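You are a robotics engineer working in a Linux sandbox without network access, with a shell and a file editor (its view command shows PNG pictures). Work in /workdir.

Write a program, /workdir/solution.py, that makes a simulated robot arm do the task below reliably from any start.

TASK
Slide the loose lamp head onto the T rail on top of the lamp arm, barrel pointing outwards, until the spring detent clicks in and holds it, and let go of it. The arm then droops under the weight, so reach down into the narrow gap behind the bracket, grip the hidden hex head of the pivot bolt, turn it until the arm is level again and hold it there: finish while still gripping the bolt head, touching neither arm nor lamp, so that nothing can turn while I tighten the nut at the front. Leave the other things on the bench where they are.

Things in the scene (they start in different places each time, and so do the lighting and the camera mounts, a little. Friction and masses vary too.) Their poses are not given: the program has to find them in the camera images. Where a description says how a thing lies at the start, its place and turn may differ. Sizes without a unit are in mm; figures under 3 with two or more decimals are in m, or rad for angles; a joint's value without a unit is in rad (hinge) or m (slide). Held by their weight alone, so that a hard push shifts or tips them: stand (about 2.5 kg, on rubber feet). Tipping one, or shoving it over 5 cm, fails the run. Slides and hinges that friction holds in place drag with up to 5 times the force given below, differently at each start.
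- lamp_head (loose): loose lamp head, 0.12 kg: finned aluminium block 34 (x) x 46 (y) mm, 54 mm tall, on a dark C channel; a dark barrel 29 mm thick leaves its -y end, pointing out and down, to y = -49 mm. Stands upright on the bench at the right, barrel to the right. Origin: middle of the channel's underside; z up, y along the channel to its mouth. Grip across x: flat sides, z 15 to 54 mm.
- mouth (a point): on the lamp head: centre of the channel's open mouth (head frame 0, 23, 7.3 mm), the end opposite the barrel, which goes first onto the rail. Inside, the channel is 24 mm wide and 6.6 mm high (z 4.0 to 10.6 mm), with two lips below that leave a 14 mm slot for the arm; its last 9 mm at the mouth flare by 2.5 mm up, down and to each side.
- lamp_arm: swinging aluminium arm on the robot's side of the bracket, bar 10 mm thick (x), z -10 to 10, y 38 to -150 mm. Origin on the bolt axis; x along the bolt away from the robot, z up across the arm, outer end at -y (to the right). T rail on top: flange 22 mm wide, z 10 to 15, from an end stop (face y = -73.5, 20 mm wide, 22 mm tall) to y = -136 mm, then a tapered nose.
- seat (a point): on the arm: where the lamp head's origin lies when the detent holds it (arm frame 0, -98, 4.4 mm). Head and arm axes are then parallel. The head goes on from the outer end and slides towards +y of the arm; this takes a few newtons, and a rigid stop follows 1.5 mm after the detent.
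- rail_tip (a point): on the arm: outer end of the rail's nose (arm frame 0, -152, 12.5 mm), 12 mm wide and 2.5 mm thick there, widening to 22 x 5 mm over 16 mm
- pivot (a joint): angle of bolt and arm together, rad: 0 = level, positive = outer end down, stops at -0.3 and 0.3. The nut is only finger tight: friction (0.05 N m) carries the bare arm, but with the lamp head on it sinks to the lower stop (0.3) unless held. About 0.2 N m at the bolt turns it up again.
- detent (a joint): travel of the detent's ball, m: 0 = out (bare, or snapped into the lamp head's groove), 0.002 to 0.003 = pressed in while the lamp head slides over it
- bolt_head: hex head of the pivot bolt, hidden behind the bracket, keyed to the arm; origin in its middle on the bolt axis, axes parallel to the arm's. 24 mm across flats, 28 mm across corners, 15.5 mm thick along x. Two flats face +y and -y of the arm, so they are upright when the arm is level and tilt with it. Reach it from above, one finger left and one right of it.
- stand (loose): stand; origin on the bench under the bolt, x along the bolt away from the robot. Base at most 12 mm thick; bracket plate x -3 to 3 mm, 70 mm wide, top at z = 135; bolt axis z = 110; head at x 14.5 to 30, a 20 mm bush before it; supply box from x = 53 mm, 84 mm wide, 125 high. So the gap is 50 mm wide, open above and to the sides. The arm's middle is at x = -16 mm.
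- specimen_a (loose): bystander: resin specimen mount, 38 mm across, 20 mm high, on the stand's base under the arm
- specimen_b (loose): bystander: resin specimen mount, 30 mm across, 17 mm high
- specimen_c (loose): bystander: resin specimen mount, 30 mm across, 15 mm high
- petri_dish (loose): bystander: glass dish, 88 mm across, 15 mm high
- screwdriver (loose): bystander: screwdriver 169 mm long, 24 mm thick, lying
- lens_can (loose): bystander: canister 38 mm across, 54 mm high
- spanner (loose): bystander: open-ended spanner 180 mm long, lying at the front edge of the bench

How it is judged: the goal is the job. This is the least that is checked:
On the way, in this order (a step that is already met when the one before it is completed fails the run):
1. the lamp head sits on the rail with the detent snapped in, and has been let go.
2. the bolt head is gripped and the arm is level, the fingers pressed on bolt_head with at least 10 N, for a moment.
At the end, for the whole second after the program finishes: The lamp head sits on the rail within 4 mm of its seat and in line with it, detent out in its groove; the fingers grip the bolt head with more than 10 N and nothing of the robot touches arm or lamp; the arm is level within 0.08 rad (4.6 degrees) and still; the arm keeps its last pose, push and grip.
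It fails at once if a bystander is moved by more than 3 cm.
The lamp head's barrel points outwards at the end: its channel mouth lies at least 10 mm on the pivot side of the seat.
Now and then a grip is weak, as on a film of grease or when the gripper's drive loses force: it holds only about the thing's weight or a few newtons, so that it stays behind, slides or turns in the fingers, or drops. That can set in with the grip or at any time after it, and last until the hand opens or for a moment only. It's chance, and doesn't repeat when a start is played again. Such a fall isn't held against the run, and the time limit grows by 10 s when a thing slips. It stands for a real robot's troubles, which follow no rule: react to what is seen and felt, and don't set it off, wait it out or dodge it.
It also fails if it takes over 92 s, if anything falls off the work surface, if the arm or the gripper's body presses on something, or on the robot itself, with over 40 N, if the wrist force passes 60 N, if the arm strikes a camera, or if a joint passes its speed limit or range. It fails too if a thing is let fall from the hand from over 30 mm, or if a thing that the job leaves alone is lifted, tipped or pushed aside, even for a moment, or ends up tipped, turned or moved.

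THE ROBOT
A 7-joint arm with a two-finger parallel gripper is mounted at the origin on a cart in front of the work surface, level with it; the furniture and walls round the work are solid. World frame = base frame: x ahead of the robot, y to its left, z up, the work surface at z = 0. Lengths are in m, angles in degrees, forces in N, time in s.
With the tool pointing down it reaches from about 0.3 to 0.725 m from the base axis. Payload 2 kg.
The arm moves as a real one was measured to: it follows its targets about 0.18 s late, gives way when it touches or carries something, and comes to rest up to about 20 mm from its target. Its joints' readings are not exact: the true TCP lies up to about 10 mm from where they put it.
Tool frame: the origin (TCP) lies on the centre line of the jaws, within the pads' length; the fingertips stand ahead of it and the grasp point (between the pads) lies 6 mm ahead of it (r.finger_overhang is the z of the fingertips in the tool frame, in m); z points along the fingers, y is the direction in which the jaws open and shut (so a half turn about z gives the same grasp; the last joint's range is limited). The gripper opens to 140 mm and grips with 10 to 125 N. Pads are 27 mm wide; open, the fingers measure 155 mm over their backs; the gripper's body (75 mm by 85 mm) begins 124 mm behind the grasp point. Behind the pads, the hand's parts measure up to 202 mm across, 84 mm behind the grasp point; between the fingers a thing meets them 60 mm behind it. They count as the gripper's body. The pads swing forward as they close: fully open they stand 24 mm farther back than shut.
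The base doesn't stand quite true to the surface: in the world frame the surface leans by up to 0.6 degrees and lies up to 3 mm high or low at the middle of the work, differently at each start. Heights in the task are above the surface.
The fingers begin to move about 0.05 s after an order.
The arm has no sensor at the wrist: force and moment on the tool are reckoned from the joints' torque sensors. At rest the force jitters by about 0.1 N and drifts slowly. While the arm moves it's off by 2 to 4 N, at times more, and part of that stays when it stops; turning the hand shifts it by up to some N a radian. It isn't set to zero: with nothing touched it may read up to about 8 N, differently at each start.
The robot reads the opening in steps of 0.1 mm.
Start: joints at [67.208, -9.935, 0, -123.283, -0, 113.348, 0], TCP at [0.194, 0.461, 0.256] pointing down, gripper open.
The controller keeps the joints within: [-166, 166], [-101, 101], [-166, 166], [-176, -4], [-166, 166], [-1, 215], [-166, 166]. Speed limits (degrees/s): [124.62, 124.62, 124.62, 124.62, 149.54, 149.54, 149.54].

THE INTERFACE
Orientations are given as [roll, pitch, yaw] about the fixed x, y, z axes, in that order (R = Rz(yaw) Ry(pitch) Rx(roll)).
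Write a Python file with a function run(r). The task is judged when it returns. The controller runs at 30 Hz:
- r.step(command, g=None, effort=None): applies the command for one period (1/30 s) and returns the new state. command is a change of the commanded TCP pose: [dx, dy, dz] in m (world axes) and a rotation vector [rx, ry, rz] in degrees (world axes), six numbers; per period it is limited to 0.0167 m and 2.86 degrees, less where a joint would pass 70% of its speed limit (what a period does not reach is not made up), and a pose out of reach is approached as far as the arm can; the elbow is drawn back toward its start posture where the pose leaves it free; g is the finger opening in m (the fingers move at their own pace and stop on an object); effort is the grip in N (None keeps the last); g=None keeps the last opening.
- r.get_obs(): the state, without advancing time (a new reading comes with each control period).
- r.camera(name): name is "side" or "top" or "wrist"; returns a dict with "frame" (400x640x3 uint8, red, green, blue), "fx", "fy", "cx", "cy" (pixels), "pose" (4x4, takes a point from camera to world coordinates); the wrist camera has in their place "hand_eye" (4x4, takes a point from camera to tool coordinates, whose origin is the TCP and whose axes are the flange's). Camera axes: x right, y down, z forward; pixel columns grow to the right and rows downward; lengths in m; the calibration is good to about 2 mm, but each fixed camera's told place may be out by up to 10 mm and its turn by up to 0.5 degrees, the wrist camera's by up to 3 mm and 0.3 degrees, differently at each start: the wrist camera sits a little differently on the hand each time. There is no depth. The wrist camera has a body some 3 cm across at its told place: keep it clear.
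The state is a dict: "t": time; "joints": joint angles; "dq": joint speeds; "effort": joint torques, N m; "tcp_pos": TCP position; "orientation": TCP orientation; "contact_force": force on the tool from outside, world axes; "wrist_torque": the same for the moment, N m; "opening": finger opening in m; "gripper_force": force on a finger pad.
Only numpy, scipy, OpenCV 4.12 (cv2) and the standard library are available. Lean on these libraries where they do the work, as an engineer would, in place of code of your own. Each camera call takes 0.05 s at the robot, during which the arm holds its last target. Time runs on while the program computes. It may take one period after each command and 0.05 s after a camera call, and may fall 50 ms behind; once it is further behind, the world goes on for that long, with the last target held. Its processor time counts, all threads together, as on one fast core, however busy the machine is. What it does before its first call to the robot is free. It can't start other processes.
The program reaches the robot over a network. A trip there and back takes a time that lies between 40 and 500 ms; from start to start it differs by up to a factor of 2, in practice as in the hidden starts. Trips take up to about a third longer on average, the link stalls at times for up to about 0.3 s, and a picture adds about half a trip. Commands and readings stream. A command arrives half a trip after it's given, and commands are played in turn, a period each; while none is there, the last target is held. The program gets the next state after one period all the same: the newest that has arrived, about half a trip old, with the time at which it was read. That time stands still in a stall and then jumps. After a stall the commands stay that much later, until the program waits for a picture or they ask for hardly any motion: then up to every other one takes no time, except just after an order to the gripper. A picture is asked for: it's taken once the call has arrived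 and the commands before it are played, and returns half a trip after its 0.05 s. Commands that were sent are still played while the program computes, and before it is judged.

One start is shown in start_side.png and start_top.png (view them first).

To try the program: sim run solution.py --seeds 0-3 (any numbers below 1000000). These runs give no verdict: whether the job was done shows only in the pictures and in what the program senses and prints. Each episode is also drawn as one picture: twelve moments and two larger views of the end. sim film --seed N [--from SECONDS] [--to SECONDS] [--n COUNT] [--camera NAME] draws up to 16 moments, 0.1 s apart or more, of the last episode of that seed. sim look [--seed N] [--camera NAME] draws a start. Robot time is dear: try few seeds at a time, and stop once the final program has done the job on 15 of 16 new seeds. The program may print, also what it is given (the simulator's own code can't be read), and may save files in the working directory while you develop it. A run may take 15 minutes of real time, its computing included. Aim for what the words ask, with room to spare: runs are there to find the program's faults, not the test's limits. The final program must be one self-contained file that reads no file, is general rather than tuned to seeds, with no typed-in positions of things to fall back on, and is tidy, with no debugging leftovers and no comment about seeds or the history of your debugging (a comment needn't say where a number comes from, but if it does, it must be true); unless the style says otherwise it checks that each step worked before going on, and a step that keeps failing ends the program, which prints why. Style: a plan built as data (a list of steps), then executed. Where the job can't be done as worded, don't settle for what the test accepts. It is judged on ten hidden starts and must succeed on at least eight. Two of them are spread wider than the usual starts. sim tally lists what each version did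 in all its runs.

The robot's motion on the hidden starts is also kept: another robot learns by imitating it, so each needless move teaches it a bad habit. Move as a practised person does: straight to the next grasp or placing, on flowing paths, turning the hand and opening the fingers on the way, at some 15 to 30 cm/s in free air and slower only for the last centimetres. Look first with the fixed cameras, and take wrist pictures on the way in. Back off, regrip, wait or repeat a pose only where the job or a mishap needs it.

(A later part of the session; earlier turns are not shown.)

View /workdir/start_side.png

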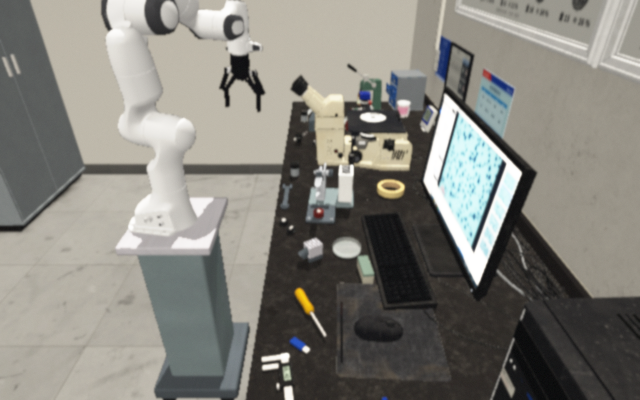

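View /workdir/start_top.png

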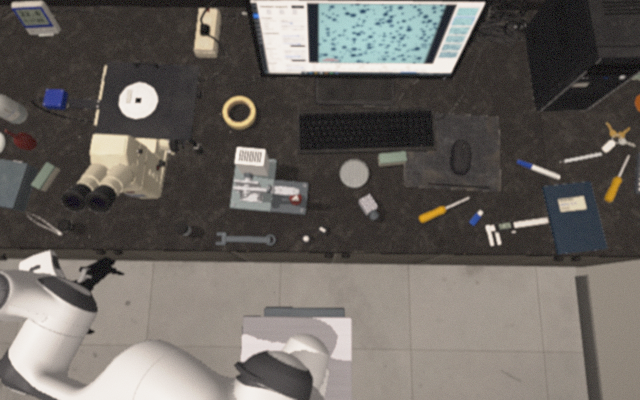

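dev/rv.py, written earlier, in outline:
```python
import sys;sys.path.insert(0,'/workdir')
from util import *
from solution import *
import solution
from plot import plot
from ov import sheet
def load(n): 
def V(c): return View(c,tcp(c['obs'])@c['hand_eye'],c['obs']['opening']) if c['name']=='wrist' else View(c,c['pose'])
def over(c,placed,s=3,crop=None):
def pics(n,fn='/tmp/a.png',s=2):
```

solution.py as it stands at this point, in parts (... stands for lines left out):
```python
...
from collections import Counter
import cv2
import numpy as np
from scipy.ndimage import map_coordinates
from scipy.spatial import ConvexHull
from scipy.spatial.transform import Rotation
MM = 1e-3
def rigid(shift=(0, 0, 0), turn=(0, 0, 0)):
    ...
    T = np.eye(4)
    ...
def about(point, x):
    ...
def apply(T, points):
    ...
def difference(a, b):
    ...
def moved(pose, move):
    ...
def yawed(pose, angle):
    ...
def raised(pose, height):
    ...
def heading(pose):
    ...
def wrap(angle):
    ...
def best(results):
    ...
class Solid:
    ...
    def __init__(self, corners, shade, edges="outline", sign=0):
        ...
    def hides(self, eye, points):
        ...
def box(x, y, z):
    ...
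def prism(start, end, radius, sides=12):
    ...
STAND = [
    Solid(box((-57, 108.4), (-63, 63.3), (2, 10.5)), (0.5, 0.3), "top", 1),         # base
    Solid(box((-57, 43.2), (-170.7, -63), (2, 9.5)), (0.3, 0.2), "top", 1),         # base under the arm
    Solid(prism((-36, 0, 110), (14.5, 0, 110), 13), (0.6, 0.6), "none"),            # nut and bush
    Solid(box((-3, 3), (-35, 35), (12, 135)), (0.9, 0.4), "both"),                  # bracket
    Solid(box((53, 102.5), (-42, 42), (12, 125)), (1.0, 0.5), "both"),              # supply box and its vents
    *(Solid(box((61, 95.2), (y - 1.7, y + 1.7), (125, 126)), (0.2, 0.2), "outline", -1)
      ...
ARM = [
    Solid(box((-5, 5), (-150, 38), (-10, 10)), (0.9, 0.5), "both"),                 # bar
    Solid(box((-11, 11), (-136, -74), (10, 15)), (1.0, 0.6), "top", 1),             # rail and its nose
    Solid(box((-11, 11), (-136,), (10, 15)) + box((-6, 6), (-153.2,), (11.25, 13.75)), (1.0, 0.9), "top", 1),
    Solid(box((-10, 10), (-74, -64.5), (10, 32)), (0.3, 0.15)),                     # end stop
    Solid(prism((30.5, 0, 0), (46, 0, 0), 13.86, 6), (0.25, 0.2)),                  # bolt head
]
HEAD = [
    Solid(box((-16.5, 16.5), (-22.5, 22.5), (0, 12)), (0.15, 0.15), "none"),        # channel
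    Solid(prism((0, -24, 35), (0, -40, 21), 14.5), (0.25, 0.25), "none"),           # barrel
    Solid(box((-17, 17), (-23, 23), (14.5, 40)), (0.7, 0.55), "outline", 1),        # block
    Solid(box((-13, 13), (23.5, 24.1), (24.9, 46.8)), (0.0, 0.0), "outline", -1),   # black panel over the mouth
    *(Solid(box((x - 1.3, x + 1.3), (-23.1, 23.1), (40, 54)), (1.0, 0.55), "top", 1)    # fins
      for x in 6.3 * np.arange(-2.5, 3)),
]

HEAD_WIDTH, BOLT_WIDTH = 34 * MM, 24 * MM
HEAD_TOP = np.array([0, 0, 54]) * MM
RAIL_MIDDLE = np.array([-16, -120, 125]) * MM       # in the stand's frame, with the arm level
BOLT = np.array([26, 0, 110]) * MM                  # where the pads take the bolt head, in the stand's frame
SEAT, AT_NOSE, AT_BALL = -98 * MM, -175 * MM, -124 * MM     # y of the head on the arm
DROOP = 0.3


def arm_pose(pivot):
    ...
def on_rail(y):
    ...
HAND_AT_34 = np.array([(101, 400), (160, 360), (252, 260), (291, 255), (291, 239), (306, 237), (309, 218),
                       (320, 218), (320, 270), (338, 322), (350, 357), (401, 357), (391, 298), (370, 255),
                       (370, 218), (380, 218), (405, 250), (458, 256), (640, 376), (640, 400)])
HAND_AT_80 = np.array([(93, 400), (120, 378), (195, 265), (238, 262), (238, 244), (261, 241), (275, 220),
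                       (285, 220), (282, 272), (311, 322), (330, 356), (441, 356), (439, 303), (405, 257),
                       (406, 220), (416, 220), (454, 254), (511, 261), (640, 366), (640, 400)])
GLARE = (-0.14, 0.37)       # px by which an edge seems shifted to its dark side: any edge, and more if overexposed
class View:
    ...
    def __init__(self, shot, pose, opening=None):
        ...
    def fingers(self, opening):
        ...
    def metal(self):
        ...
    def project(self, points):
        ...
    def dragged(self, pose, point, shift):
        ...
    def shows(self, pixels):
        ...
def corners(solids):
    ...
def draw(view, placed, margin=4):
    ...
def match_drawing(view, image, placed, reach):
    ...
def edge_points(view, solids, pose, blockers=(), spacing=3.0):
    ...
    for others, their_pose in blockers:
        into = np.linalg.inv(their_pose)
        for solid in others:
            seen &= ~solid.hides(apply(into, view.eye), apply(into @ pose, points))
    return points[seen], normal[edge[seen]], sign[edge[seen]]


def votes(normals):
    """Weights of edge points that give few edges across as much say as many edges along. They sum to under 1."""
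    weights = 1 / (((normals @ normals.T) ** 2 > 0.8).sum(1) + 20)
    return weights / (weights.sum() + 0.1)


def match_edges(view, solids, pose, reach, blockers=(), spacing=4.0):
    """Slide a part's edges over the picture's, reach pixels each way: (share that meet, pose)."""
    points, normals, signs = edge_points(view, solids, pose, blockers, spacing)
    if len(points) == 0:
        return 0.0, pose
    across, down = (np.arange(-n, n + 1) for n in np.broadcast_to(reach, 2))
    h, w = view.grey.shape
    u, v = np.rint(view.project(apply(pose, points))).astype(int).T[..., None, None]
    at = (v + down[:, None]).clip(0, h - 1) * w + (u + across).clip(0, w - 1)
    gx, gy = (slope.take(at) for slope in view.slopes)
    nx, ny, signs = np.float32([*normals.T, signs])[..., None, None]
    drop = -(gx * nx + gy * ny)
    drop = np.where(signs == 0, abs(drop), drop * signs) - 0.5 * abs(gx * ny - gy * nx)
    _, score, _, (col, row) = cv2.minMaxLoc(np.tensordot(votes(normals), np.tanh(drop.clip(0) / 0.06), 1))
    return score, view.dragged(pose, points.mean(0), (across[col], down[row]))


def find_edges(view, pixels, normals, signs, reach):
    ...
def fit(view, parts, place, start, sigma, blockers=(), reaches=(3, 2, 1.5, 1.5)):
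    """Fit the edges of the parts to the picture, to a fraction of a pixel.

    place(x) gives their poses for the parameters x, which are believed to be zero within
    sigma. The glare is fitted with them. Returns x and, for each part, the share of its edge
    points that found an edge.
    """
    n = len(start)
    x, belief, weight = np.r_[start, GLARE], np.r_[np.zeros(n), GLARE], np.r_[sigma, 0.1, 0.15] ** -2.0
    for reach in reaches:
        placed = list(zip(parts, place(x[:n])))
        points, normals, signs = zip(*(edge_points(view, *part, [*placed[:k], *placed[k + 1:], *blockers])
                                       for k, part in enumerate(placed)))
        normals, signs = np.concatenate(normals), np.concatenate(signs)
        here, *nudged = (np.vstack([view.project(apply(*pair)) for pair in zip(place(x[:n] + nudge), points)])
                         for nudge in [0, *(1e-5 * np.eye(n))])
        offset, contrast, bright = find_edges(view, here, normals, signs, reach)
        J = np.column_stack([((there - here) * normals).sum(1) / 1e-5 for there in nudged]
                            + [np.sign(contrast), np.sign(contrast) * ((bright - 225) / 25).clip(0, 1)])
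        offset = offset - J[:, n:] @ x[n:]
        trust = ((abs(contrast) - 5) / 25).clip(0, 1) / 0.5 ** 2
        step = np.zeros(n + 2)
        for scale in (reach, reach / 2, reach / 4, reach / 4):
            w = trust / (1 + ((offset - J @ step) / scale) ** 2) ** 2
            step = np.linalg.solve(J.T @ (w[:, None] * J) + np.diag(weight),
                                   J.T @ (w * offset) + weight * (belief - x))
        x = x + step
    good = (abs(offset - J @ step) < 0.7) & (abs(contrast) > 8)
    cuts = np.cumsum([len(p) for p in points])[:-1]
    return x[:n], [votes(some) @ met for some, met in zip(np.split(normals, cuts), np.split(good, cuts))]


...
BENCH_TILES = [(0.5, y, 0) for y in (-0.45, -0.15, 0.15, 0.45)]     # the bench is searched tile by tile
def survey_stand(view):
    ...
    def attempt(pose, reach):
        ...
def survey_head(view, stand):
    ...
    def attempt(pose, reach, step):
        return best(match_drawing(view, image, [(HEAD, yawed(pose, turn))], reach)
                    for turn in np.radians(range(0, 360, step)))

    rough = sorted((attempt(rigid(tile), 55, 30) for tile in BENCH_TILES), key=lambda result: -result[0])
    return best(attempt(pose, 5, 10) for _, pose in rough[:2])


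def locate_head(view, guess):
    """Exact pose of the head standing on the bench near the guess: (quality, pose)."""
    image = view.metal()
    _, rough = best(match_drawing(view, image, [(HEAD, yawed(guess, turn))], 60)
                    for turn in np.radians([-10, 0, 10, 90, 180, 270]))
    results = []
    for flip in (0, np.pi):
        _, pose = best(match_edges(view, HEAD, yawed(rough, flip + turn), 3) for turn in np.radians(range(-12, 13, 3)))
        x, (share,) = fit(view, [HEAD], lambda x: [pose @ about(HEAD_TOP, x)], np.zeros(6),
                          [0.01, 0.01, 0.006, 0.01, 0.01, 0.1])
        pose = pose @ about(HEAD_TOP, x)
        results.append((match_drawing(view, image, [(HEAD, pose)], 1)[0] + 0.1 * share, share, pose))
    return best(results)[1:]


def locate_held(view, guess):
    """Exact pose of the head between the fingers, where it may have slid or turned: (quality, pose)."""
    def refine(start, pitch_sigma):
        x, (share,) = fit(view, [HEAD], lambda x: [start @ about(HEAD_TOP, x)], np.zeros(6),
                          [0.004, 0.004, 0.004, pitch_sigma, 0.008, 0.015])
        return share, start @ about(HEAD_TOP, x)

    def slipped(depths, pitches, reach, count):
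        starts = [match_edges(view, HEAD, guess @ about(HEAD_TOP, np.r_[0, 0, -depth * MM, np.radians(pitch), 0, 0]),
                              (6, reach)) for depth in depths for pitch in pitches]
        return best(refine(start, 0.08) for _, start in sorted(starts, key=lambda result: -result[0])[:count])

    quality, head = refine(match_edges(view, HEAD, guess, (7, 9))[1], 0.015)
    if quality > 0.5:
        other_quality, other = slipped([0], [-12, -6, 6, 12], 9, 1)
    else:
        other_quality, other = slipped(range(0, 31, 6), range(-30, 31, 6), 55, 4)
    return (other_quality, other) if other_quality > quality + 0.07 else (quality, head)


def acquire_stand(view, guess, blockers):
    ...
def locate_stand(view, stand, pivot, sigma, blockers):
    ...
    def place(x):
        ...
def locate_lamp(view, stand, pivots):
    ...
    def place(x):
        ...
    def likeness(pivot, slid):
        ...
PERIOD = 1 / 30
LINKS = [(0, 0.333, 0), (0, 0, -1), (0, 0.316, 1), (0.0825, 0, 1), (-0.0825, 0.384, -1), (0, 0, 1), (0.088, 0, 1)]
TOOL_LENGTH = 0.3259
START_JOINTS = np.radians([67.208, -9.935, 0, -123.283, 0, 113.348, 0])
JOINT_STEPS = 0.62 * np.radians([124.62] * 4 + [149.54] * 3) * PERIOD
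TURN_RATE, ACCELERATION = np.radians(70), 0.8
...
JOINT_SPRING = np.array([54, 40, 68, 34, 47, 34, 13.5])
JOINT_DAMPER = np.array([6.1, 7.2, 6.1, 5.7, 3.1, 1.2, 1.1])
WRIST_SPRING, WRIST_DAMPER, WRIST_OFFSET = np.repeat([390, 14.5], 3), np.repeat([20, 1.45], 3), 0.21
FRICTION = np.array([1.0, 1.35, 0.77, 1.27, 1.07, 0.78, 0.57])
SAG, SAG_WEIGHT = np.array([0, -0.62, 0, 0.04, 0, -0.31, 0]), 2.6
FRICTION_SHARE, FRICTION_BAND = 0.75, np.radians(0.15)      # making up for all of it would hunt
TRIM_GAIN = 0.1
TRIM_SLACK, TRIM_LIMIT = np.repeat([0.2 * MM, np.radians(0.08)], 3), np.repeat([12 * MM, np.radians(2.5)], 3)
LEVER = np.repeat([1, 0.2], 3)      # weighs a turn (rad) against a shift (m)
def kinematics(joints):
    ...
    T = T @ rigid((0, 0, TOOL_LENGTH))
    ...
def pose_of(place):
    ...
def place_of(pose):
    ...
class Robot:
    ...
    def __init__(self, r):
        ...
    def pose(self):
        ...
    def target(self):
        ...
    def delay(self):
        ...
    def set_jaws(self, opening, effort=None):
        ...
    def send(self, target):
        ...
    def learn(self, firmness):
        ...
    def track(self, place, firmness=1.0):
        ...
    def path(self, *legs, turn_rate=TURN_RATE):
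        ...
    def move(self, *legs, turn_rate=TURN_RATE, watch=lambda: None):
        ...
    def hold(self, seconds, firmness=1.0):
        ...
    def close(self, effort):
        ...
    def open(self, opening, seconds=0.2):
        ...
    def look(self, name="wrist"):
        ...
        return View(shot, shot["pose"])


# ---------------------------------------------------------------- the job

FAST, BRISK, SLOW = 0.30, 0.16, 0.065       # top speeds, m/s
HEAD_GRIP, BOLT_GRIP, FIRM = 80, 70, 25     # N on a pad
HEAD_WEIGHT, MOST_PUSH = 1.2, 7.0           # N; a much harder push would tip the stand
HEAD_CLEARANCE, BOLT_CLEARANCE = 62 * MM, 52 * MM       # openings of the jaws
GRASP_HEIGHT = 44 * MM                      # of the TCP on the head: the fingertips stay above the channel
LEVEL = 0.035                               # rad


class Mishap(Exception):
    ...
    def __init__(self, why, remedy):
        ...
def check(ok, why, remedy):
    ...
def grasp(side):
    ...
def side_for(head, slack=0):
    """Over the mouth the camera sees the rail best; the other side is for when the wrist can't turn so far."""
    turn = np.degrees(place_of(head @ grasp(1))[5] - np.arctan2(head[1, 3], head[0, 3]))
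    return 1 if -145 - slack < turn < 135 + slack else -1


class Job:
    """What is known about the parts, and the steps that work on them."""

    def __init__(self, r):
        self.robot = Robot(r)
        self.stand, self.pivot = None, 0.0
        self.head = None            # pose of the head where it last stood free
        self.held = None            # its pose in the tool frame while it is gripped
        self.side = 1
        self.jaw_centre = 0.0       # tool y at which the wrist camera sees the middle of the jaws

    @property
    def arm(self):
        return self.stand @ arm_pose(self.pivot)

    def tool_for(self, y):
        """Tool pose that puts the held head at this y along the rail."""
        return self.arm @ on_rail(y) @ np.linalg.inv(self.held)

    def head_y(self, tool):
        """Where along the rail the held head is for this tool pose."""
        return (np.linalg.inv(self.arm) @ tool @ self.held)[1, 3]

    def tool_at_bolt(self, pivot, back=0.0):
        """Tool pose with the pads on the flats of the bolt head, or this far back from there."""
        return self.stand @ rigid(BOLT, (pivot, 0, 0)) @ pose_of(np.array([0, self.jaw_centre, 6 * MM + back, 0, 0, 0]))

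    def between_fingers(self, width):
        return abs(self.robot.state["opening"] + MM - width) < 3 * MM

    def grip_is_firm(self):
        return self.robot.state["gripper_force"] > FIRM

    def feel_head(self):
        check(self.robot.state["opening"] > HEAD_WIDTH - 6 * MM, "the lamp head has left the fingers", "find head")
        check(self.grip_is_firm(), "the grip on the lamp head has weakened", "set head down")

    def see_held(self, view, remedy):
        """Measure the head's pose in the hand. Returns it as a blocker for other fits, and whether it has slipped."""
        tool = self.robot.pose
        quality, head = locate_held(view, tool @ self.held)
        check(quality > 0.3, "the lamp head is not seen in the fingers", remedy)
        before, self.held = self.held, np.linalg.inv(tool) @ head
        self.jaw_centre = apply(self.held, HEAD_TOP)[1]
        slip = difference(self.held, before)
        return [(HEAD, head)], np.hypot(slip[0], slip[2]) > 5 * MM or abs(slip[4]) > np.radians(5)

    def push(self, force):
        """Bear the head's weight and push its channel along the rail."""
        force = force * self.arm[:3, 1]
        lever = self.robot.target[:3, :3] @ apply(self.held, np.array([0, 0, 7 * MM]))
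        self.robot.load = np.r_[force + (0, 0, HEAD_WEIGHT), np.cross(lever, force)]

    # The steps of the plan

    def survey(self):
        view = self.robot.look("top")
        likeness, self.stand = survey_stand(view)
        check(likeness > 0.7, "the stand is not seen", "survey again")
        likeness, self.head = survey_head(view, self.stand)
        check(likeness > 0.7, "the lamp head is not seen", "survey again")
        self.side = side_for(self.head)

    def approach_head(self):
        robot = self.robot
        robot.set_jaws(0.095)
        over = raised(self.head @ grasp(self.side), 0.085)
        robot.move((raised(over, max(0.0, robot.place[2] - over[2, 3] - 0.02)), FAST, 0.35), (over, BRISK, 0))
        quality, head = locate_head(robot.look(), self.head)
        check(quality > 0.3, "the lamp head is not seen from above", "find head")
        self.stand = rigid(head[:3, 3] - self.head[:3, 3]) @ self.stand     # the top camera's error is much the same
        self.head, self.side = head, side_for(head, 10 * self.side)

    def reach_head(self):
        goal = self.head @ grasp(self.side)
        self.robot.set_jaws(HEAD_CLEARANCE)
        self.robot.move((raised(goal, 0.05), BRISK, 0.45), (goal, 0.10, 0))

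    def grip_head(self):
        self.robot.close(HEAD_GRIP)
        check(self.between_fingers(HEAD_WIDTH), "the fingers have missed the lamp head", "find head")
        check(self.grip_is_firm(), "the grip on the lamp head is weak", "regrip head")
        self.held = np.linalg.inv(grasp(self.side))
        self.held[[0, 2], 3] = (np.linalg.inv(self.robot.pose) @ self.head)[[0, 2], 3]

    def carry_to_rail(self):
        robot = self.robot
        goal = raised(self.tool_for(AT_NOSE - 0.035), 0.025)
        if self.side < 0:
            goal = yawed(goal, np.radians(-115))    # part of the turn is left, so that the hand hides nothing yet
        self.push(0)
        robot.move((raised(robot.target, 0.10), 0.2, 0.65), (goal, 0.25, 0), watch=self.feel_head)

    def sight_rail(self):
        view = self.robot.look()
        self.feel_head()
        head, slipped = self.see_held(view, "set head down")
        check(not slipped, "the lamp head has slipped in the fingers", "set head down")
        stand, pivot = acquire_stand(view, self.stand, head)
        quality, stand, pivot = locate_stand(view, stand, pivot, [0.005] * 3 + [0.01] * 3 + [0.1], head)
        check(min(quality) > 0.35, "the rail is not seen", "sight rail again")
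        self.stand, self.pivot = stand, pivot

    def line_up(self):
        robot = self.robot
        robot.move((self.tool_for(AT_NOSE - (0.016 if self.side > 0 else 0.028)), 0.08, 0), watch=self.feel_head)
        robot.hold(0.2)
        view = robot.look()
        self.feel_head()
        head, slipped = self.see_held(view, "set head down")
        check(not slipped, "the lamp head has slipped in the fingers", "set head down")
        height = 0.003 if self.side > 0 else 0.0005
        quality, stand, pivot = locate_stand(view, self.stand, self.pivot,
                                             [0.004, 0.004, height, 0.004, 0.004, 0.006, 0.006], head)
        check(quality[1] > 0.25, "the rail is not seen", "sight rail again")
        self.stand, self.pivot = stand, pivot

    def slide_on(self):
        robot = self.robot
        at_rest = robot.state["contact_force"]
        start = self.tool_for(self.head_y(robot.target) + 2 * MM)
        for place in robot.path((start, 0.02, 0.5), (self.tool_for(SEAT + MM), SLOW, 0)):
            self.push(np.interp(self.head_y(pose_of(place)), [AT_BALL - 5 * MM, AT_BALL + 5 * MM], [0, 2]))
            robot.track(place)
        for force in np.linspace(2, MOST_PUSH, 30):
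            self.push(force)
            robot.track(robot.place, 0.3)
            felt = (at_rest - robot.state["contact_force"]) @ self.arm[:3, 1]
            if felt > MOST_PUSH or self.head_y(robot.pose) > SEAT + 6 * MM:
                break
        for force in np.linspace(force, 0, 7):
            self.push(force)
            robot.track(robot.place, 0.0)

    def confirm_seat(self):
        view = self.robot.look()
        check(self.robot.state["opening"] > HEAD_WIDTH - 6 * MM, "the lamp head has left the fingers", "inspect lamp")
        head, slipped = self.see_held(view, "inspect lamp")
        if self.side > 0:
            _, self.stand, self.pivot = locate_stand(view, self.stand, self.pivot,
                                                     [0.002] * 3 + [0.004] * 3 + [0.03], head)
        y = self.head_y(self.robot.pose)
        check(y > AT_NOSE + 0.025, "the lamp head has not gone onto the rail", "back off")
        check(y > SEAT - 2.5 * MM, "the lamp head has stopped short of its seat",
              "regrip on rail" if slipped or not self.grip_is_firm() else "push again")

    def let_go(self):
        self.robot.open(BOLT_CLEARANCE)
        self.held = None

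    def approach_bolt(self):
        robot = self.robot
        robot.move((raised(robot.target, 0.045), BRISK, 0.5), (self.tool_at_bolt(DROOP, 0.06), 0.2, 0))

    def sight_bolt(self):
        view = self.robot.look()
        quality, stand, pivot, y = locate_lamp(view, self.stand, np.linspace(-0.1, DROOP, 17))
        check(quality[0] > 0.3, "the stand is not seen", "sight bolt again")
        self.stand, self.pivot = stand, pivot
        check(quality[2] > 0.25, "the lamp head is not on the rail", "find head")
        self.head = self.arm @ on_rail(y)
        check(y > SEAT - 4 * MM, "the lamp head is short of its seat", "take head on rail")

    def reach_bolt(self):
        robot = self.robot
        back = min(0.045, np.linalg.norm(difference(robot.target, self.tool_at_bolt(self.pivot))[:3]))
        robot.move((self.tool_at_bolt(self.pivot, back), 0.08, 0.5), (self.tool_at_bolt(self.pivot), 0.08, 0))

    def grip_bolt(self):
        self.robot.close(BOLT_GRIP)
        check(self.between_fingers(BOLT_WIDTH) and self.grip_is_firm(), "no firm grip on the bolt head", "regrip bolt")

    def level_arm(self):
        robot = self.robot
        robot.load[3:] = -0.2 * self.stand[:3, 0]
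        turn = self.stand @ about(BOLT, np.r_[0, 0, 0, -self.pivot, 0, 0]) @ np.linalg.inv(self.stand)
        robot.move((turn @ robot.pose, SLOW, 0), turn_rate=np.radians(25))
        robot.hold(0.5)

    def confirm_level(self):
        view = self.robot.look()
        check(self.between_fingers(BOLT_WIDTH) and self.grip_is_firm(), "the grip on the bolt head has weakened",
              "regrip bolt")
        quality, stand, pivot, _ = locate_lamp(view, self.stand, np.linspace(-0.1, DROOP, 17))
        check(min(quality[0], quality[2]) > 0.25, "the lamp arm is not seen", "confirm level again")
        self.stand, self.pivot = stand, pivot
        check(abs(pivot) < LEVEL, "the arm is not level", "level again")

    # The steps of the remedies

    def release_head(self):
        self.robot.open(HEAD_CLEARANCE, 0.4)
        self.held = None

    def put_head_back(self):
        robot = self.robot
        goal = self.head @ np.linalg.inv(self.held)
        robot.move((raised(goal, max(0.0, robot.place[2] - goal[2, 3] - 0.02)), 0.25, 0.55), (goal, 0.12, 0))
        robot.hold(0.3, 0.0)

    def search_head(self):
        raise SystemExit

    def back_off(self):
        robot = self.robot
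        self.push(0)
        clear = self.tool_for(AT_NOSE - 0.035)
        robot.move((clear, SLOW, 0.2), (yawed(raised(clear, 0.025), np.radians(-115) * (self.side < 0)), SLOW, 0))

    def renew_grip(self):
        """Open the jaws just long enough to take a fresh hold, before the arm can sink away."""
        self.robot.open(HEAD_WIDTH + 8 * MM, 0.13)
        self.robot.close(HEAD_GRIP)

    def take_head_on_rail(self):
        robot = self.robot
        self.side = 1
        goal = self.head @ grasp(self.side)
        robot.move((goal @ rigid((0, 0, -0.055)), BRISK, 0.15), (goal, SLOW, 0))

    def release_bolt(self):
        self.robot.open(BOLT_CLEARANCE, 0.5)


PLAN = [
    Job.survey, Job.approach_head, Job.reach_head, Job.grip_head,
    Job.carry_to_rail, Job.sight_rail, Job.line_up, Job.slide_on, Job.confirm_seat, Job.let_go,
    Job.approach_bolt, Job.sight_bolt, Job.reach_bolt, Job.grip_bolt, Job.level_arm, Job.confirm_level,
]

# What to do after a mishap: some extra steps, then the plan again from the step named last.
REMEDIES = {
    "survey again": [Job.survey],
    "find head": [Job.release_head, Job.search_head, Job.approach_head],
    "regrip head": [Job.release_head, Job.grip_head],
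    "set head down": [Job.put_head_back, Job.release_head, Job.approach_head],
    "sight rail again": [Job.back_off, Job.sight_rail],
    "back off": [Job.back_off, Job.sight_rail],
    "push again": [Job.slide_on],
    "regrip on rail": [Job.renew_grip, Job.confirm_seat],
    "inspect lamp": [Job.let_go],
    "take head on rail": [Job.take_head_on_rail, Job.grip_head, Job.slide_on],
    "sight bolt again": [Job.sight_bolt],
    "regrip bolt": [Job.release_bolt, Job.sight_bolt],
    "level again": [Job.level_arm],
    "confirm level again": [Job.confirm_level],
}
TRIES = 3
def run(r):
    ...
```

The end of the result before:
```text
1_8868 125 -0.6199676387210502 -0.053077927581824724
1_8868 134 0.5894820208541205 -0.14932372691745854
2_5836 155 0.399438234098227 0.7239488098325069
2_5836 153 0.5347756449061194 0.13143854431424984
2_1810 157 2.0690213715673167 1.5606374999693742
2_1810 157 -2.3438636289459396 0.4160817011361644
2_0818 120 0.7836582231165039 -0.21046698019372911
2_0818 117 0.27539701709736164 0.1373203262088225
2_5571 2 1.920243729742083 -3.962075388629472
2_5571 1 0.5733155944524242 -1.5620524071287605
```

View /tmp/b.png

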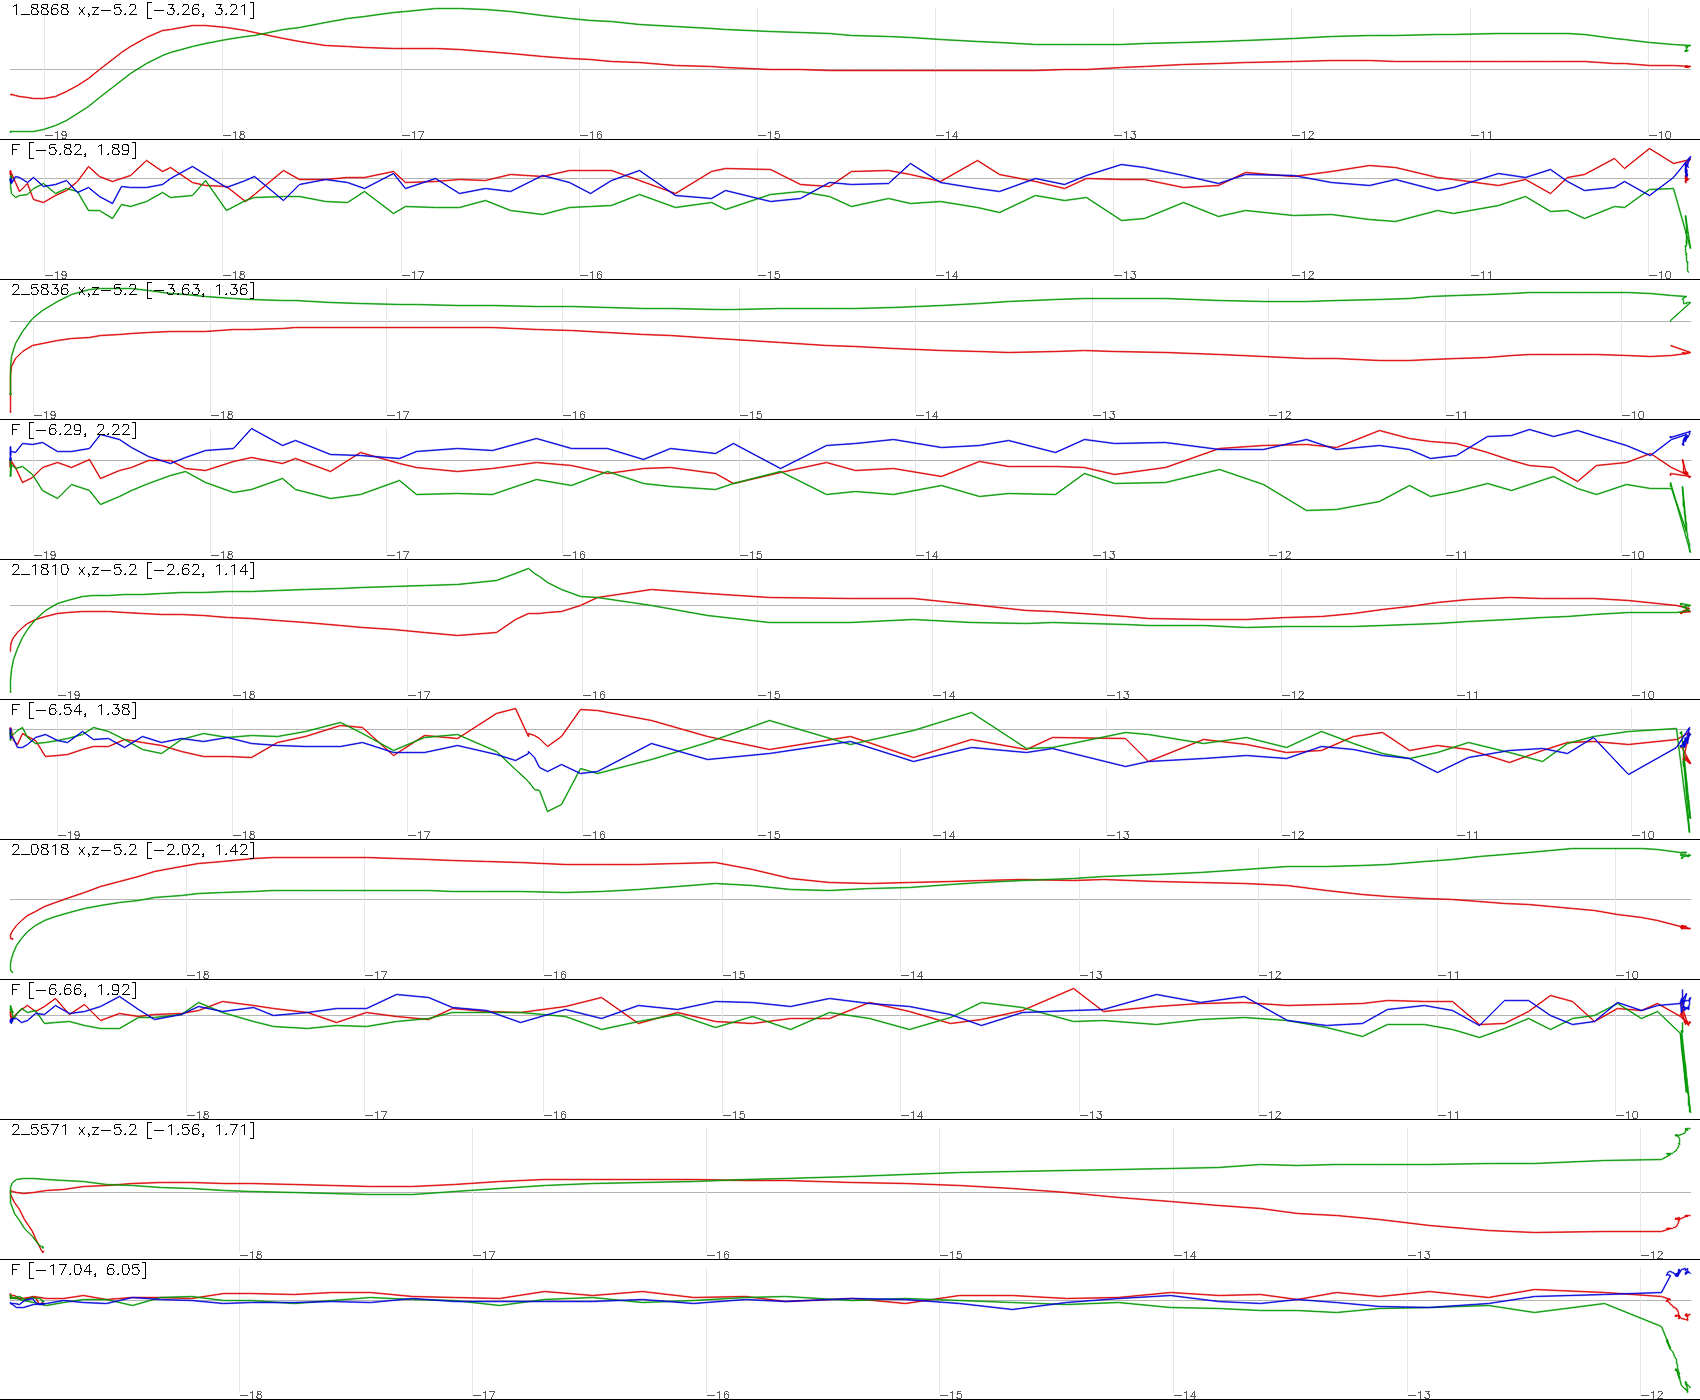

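```bash
cd /workdir/dev; python3 - <<'E'
from rv import *
ims=[]
for n in ('2_1810','2_5836','2_0818'):
    L,P,E=load(n);c=P[3];H=tcp(c['obs'])@c['post']['held'];ims.append(over(c,[(HEAD,H)],7,(305,185,395,310)))
for n in ('2_1810','2_5836','2_0818'):
    L,P,E=load(n);c=P[3];ims.append(over(c,[],7,(305,185,395,310)))
sheet(ims,'/tmp/a.png',3)
E
```

View /tmp/a.png

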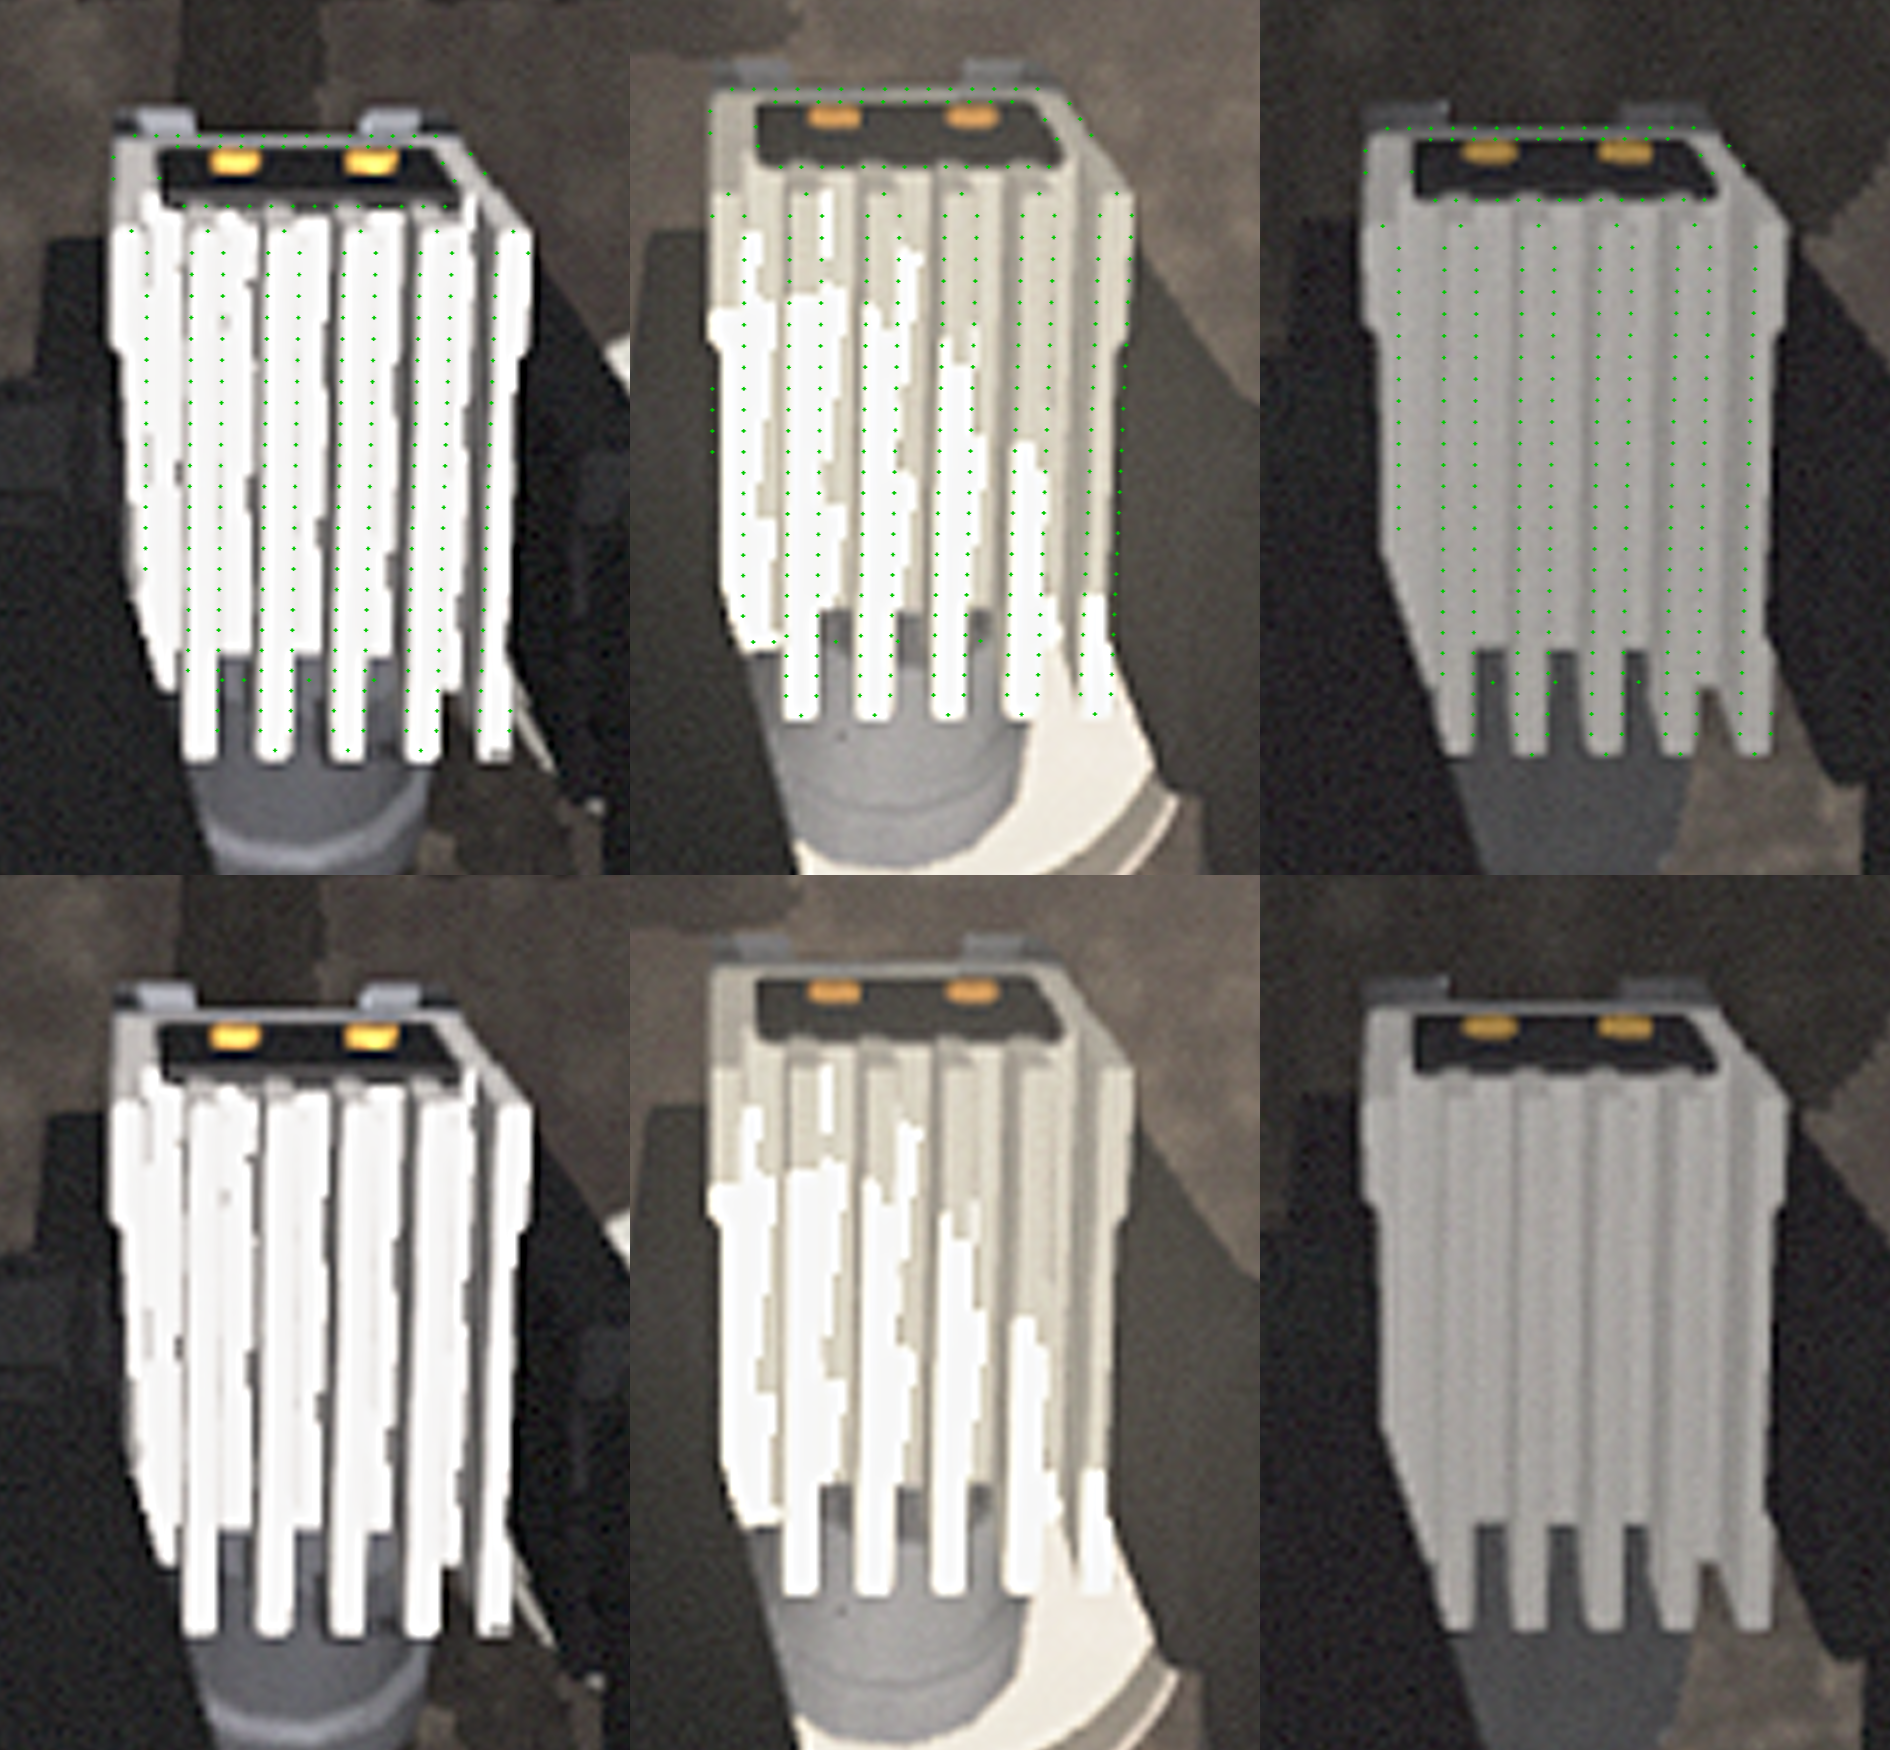

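```bash
cd /workdir; python3 - <<'E'
exec(open('dev/ed.py').read())
between('def votes(','def match_edges(','''def crowding(normals):
    """Weights that keep many edge points of one direction from outvoting a few of another."""
    return (60 / (((normals @ normals.T) ** 2 > 0.8).sum(1) + 20)).clip(0, 1)


def votes(normals):
    """The same weights, scaled to sum to a little under 1."""
    weights = crowding(normals)
    return weights / (weights.sum() + 6)


''')
rep("        normals, signs = np.concatenate(normals), np.concatenate(signs)\n","        say = np.concatenate([crowding(some) for some in normals])\n        normals, signs = np.concatenate(normals), np.concatenate(signs)\n")
rep("trust = ((abs(contrast) - 5) / 25).clip(0, 1) / 0.5 ** 2","trust = say * ((abs(contrast) - 5) / 25).clip(0, 1) / 0.4 ** 2")
rep("HEAD_TOP = np","CONTACTS = np.array([(-6.3, 25, 34.5), (6.3, 25, 34.5)]) * MM       # two gold studs on the black panel\nHEAD_TOP = np")
rep('''def locate_head(''','''def mouth_evidence(view, head):
    """How sure it is that the mouth is where this pose has it: from -1 to 1, and 0 if the gold studs are hidden."""
    eye = apply(np.linalg.inv(head), view.eye)
    if eye[1] < 0.03:
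        return 0.0
    gold = cv2.dilate(cv2.subtract(view.frame[..., 0], view.frame[..., 2]), np.ones((5, 5)))
    u, v = view.project(apply(head, CONTACTS)).T
    return np.clip(map_coordinates(gold, [v, u], order=0).min() / 60 - 1, -1, 1)


def locate_head(''')
rep("results.append((match_drawing(view, image, [(HEAD, pose)], 1)[0] + 0.1 * share, share, pose))","results.append((match_drawing(view, image, [(HEAD, pose)], 1)[0] + mouth_evidence(view, pose), share, pose))")
rep("[0.004, 0.004, 0.004, pitch_sigma, 0.008, 0.015])","[0.004, 0.004, depth_sigma, pitch_sigma, 0.008, 0.015])")
rep("def refine(start, pitch_sigma):","def refine(start, depth_sigma, pitch_sigma):")
rep("refine(start, 0.08)","refine(start, 0.004, 0.08)")
rep("(7, 9))[1], 0.015)","(7, 9))[1], 0.0015, 0.015)")
between('    def slide_on(self):','    def confirm_seat(','''    def slide_on(self):
        """Slide to the seat, and press lightly against the end stop. Whatever is in the way ends the push."""
        robot = self.robot
        at_rest, trim, felt = robot.state["contact_force"], robot.trim, []
        start = self.tool_for(self.head_y(robot.target) + 2 * MM)
        slide = [(place, np.interp(self.head_y(pose_of(place)), [AT_BALL - 5 * MM, AT_BALL + 5 * MM], [0, 1.5]))
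                 for place in robot.path((start, 0.02, 0.5), (self.tool_for(SEAT + MM), SLOW, 0))]
        press = [(slide[-1][0], force) for force in np.linspace(1.5, MOST_PUSH, 24)]
        for place, force in slide + press:
            self.push(force)
            robot.track(place)
            felt.append((at_rest - robot.state["contact_force"]) @ self.arm[:3, 1])
            if min(felt[-4:]) > MOST_PUSH or self.head_y(robot.pose) > SEAT + 6 * MM:
                break
        robot.trim = trim
        eased = robot.path((self.tool_for(min(self.head_y(robot.pose), SEAT + MM)), FAST, 0))
        for place, force in zip(eased, np.linspace(force, 0, len(eased))):
            self.push(force)
            robot.track(place, 0.0)

''')
rep("MOST_PUSH = 1.2, 7.0 ","MOST_PUSH = 1.2, 6.0 ")
save()
E
cd dev; cat > rp.py <<'E'
"""replay the vision on recorded pictures"""
from rv import *
import glob
f=lambda T:'%s %s'%((T[:3,3]*1e3).round(1),np.degrees(difference(T,np.eye(4))[3:]).round(1))
for fn in sorted(glob.glob('data/run_%s*.pkl'%sys.argv[1])):
    L,P,E=pickle.load(open(fn,'rb'));print(fn);held=None
    for c in P[1:]:
        v=V(c);j=c['pre'];T=tcp(c['obs']);st=c['step']
        if st=='approach_head': q,h=locate_head(v,j['head']);print('  head',round(q,2),f(h));dz=h[2,3]-c['post']['head'][2,3]
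        if st in('sight_rail','line_up','confirm_seat'):
            if held is None: held=raised(j['held'],-dz)
            q,h=locate_held(v,T@held);h0=held;held=np.linalg.inv(T)@h;B=[(HEAD,h)]
            if st=='sight_rail': S,pv=acquire_stand(v,j['stand'],B);qs,S,pv=locate_stand(v,S,pv,[0.005] * 3 + [0.01] * 3 + [0.1],B)
            elif st=='line_up': qs,S,pv=locate_stand(v,S,pv,[0.004, 0.004, .003 if j['side']>0 else .0005, 0.004, 0.004, 0.006, 0.006],B)
            else: qs,S,pv=locate_stand(v,S,pv,[0.002] * 3 + [0.004] * 3 + [0.01],B)
            print('  %-13s q %.2f held z %.1f -> %.1f pitch %.1f'%(st,q,h0[2,3]*1e3,held[2,3]*1e3,np.degrees(difference(held,h0)[4])),np.round(qs,2),f(S),'pv %.3f tip z %.1f'%(pv,apply(S@arm_pose(pv),np.array([0,-.15,.0125]))[2]*1e3),'on arm',f(np.linalg.inv(S@arm_pose(pv))@h))
        if st in('sight_bolt','confirm_level'):
            q,S,pv,y=locate_lamp(v,j['stand'],np.linspace(-.1,.3,17));print('  %-13s'%st,np.round(q,2),f(S),'pv %.3f y %.1f'%(pv,y*1e3))
E
python3 rp.py 2
```

```text
data/run_2_0818.pkl
  head 0.56 [ 507.1 -312.7    1.1] [-0.2  0.  -2.7]
  sight_rail    q 0.64 held z 42.4 -> 40.9 pitch -0.2 [0.85 0.7 ] [504.1 126.3  -1.6] [-0.8 -1.7  0.8] pv -0.032 tip z 127.4 on arm [   0.4 -210.5   27.4] [2.6 1.7 1.5]
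  line_up       q 0.63 held z 40.9 -> 40.6 pitch -0.0 [0.89 0.73] [504.7 127.4   0. ] [-0.9 -1.8  0.9] pv -0.039 tip z 130.0 on arm [  -1.4 -189.9    1.2] [ 0.4  0.4 -0. ]
  confirm_seat  q 0.53 held z 40.6 -> 40.5 pitch 0.7 [0.74 0.69] [504.9 128.3   1.6] [-0.8 -1.8  0.7] pv -0.030 tip z 130.0 on arm [ -0.8 -97.9   4.8] [-0.4  0.2 -0. ]
  sight_bolt    [0.78 0.69 0.64] [503.  126.2   0.7] [-0.9 -1.9  0.5] pv 0.284 y -100.0
  confirm_level [0.72 0.52 0.56] [504.5 129.8   3.1] [-0.4 -2.3  0.8] pv -0.000 y -99.4
data/run_2_1810.pkl
  head 0.59 [ 518.3 -292.     1.6] [  0.2   0.  -14.5]
  sight_rail    q 0.69 held z 42.0 -> 42.0 pitch -0.0 [0.79 0.8 ] [566.7 117.5   0. ] [-0.4 -1.6 -7.7] pv -0.012 tip z 124.6 on arm [   3.5 -201.7   31.3] [0.9 1.8 2. ]
  line_up       q 0.67 held z 42.0 -> 42.0 pitch 0.0 [0.75 0.81] [567.1 119.2   1. ] [-0.3 -1.7 -7.6] pv -0.011 tip z 125.3 on arm [  -2.1 -192.2    5.2] [-0.2  0.8  0. ]
  confirm_seat  q 0.61 held z 42.0 -> 42.0 pitch 0.7 [0.78 0.63] [567.2 119.8   2.9] [-0.4 -1.7 -7.8] pv -0.003 tip z 126.0 on arm [ -0.6 -97.9   6.7] [-1.1  0.3  0.1]
  sight_bolt    [0.8  0.63 0.68] [565.7 122.3   2.3] [-0.2 -1.1 -7.8] pv 0.110 y -99.5
  confirm_level [0.83 0.64 0.63] [567.4 123.1   3.8] [-0.1 -1.6 -7.7] pv 0.011 y -99.2
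data/run_2_5571.pkl
  head 0.78 [ 531.4 -240.7    1.6] [  -0.3   -0.5 -102.4]
  sight_rail    q 0.45 held z 40.5 -> 39.5 pitch 0.6 [0.82 0.87] [515.3 129.6  -3.4] [-0.9 -1.4  1.2] pv -0.070 tip z 131.5 on arm [  -0.9 -217.6   20.4] [4.2 1.3 1.2]
  line_up       q 0.49 held z 39.5 -> 39.3 pitch 0.1 [0.69 0.74] [516.5 130.3  -2.2] [-1.1 -1.6  1.1] pv -0.067 tip z 132.5 on arm [  -1.5 -188.3    4.7] [-0.3  0.6  0.3]
  confirm_seat  q 0.48 held z 39.3 -> 39.1 pitch -0.2 [0.77 0.6 ] [516.9 131.7  -0.4] [-1.  -1.7  0.9] pv -0.063 tip z 133.6 on arm [  -0.7 -119.5    6.5] [-0.7 -0.2 -0.1]
  confirm_seat  q 0.47 held z 39.1 -> 39.1 pitch -0.1 [0.77 0.61] [516.9 135.2  -0.5] [-0.9 -1.7  0.1] pv -0.063 tip z 133.0 on arm [   0.7 -118.6    6.9] [ 0.1 -0.2  0.7]
  confirm_seat  q 0.48 held z 39.1 -> 38.9 pitch 0.1 [0.76 0.61] [516.7 135.3  -0.8] [-0.8 -1.7 -0. ] pv -0.057 tip z 131.7 on arm [   0.5 -118.6    4.6] [ 1.1  0.1 -0. ]
  confirm_seat  q 0.50 held z 38.9 -> 39.1 pitch -0.1 [0.72 0.57] [516.4 135.3  -0.6] [-0.9 -1.7  0. ] pv -0.052 tip z 131.5 on arm [   0.5 -118.6    2.2] [2.1 0.1 0. ]
data/run_2_5836.pkl
  head 0.62 [ 507.6 -401.2    4.2] [  0.1   0.2 117.6]
  sight_rail    q 0.78 held z 42.6 -> 41.7 pitch -1.8 [0.82 0.85] [535.3 181.7  -1.2] [-0.9 -0.8  7.3] pv -0.071 tip z 134.3 on arm [  -1.5 -213.    19.5] [6.4 1.3 1.2]
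  line_up       q 0.74 held z 41.7 -> 41.6 pitch -0.3 [0.75 0.86] [536.6 182.1   1.1] [-0.9 -1.   7.2] pv -0.080 tip z 137.7 on arm [  -3.7 -190.8    2.2] [ 0.5  1.  -0.1]
  confirm_seat  q 0.69 held z 41.6 -> 41.7 pitch 0.4 [0.83 0.5 ] [536.7 183.4   2. ] [-0.8 -1.   7.2] pv -0.077 tip z 138.1 on arm [ -1.3 -98.4   4.5] [-0.4 -0.2  0.1]
  sight_bolt    [0.75 0.54 0.76] [537.2 181.5   0.5] [-1.  -0.8  7. ] pv 0.287 y -99.9
  confirm_level [0.82 0.57 0.6 ] [538.7 184.2   3.3] [-0.5 -1.2  7.3] pv -0.005 y -99.3
```

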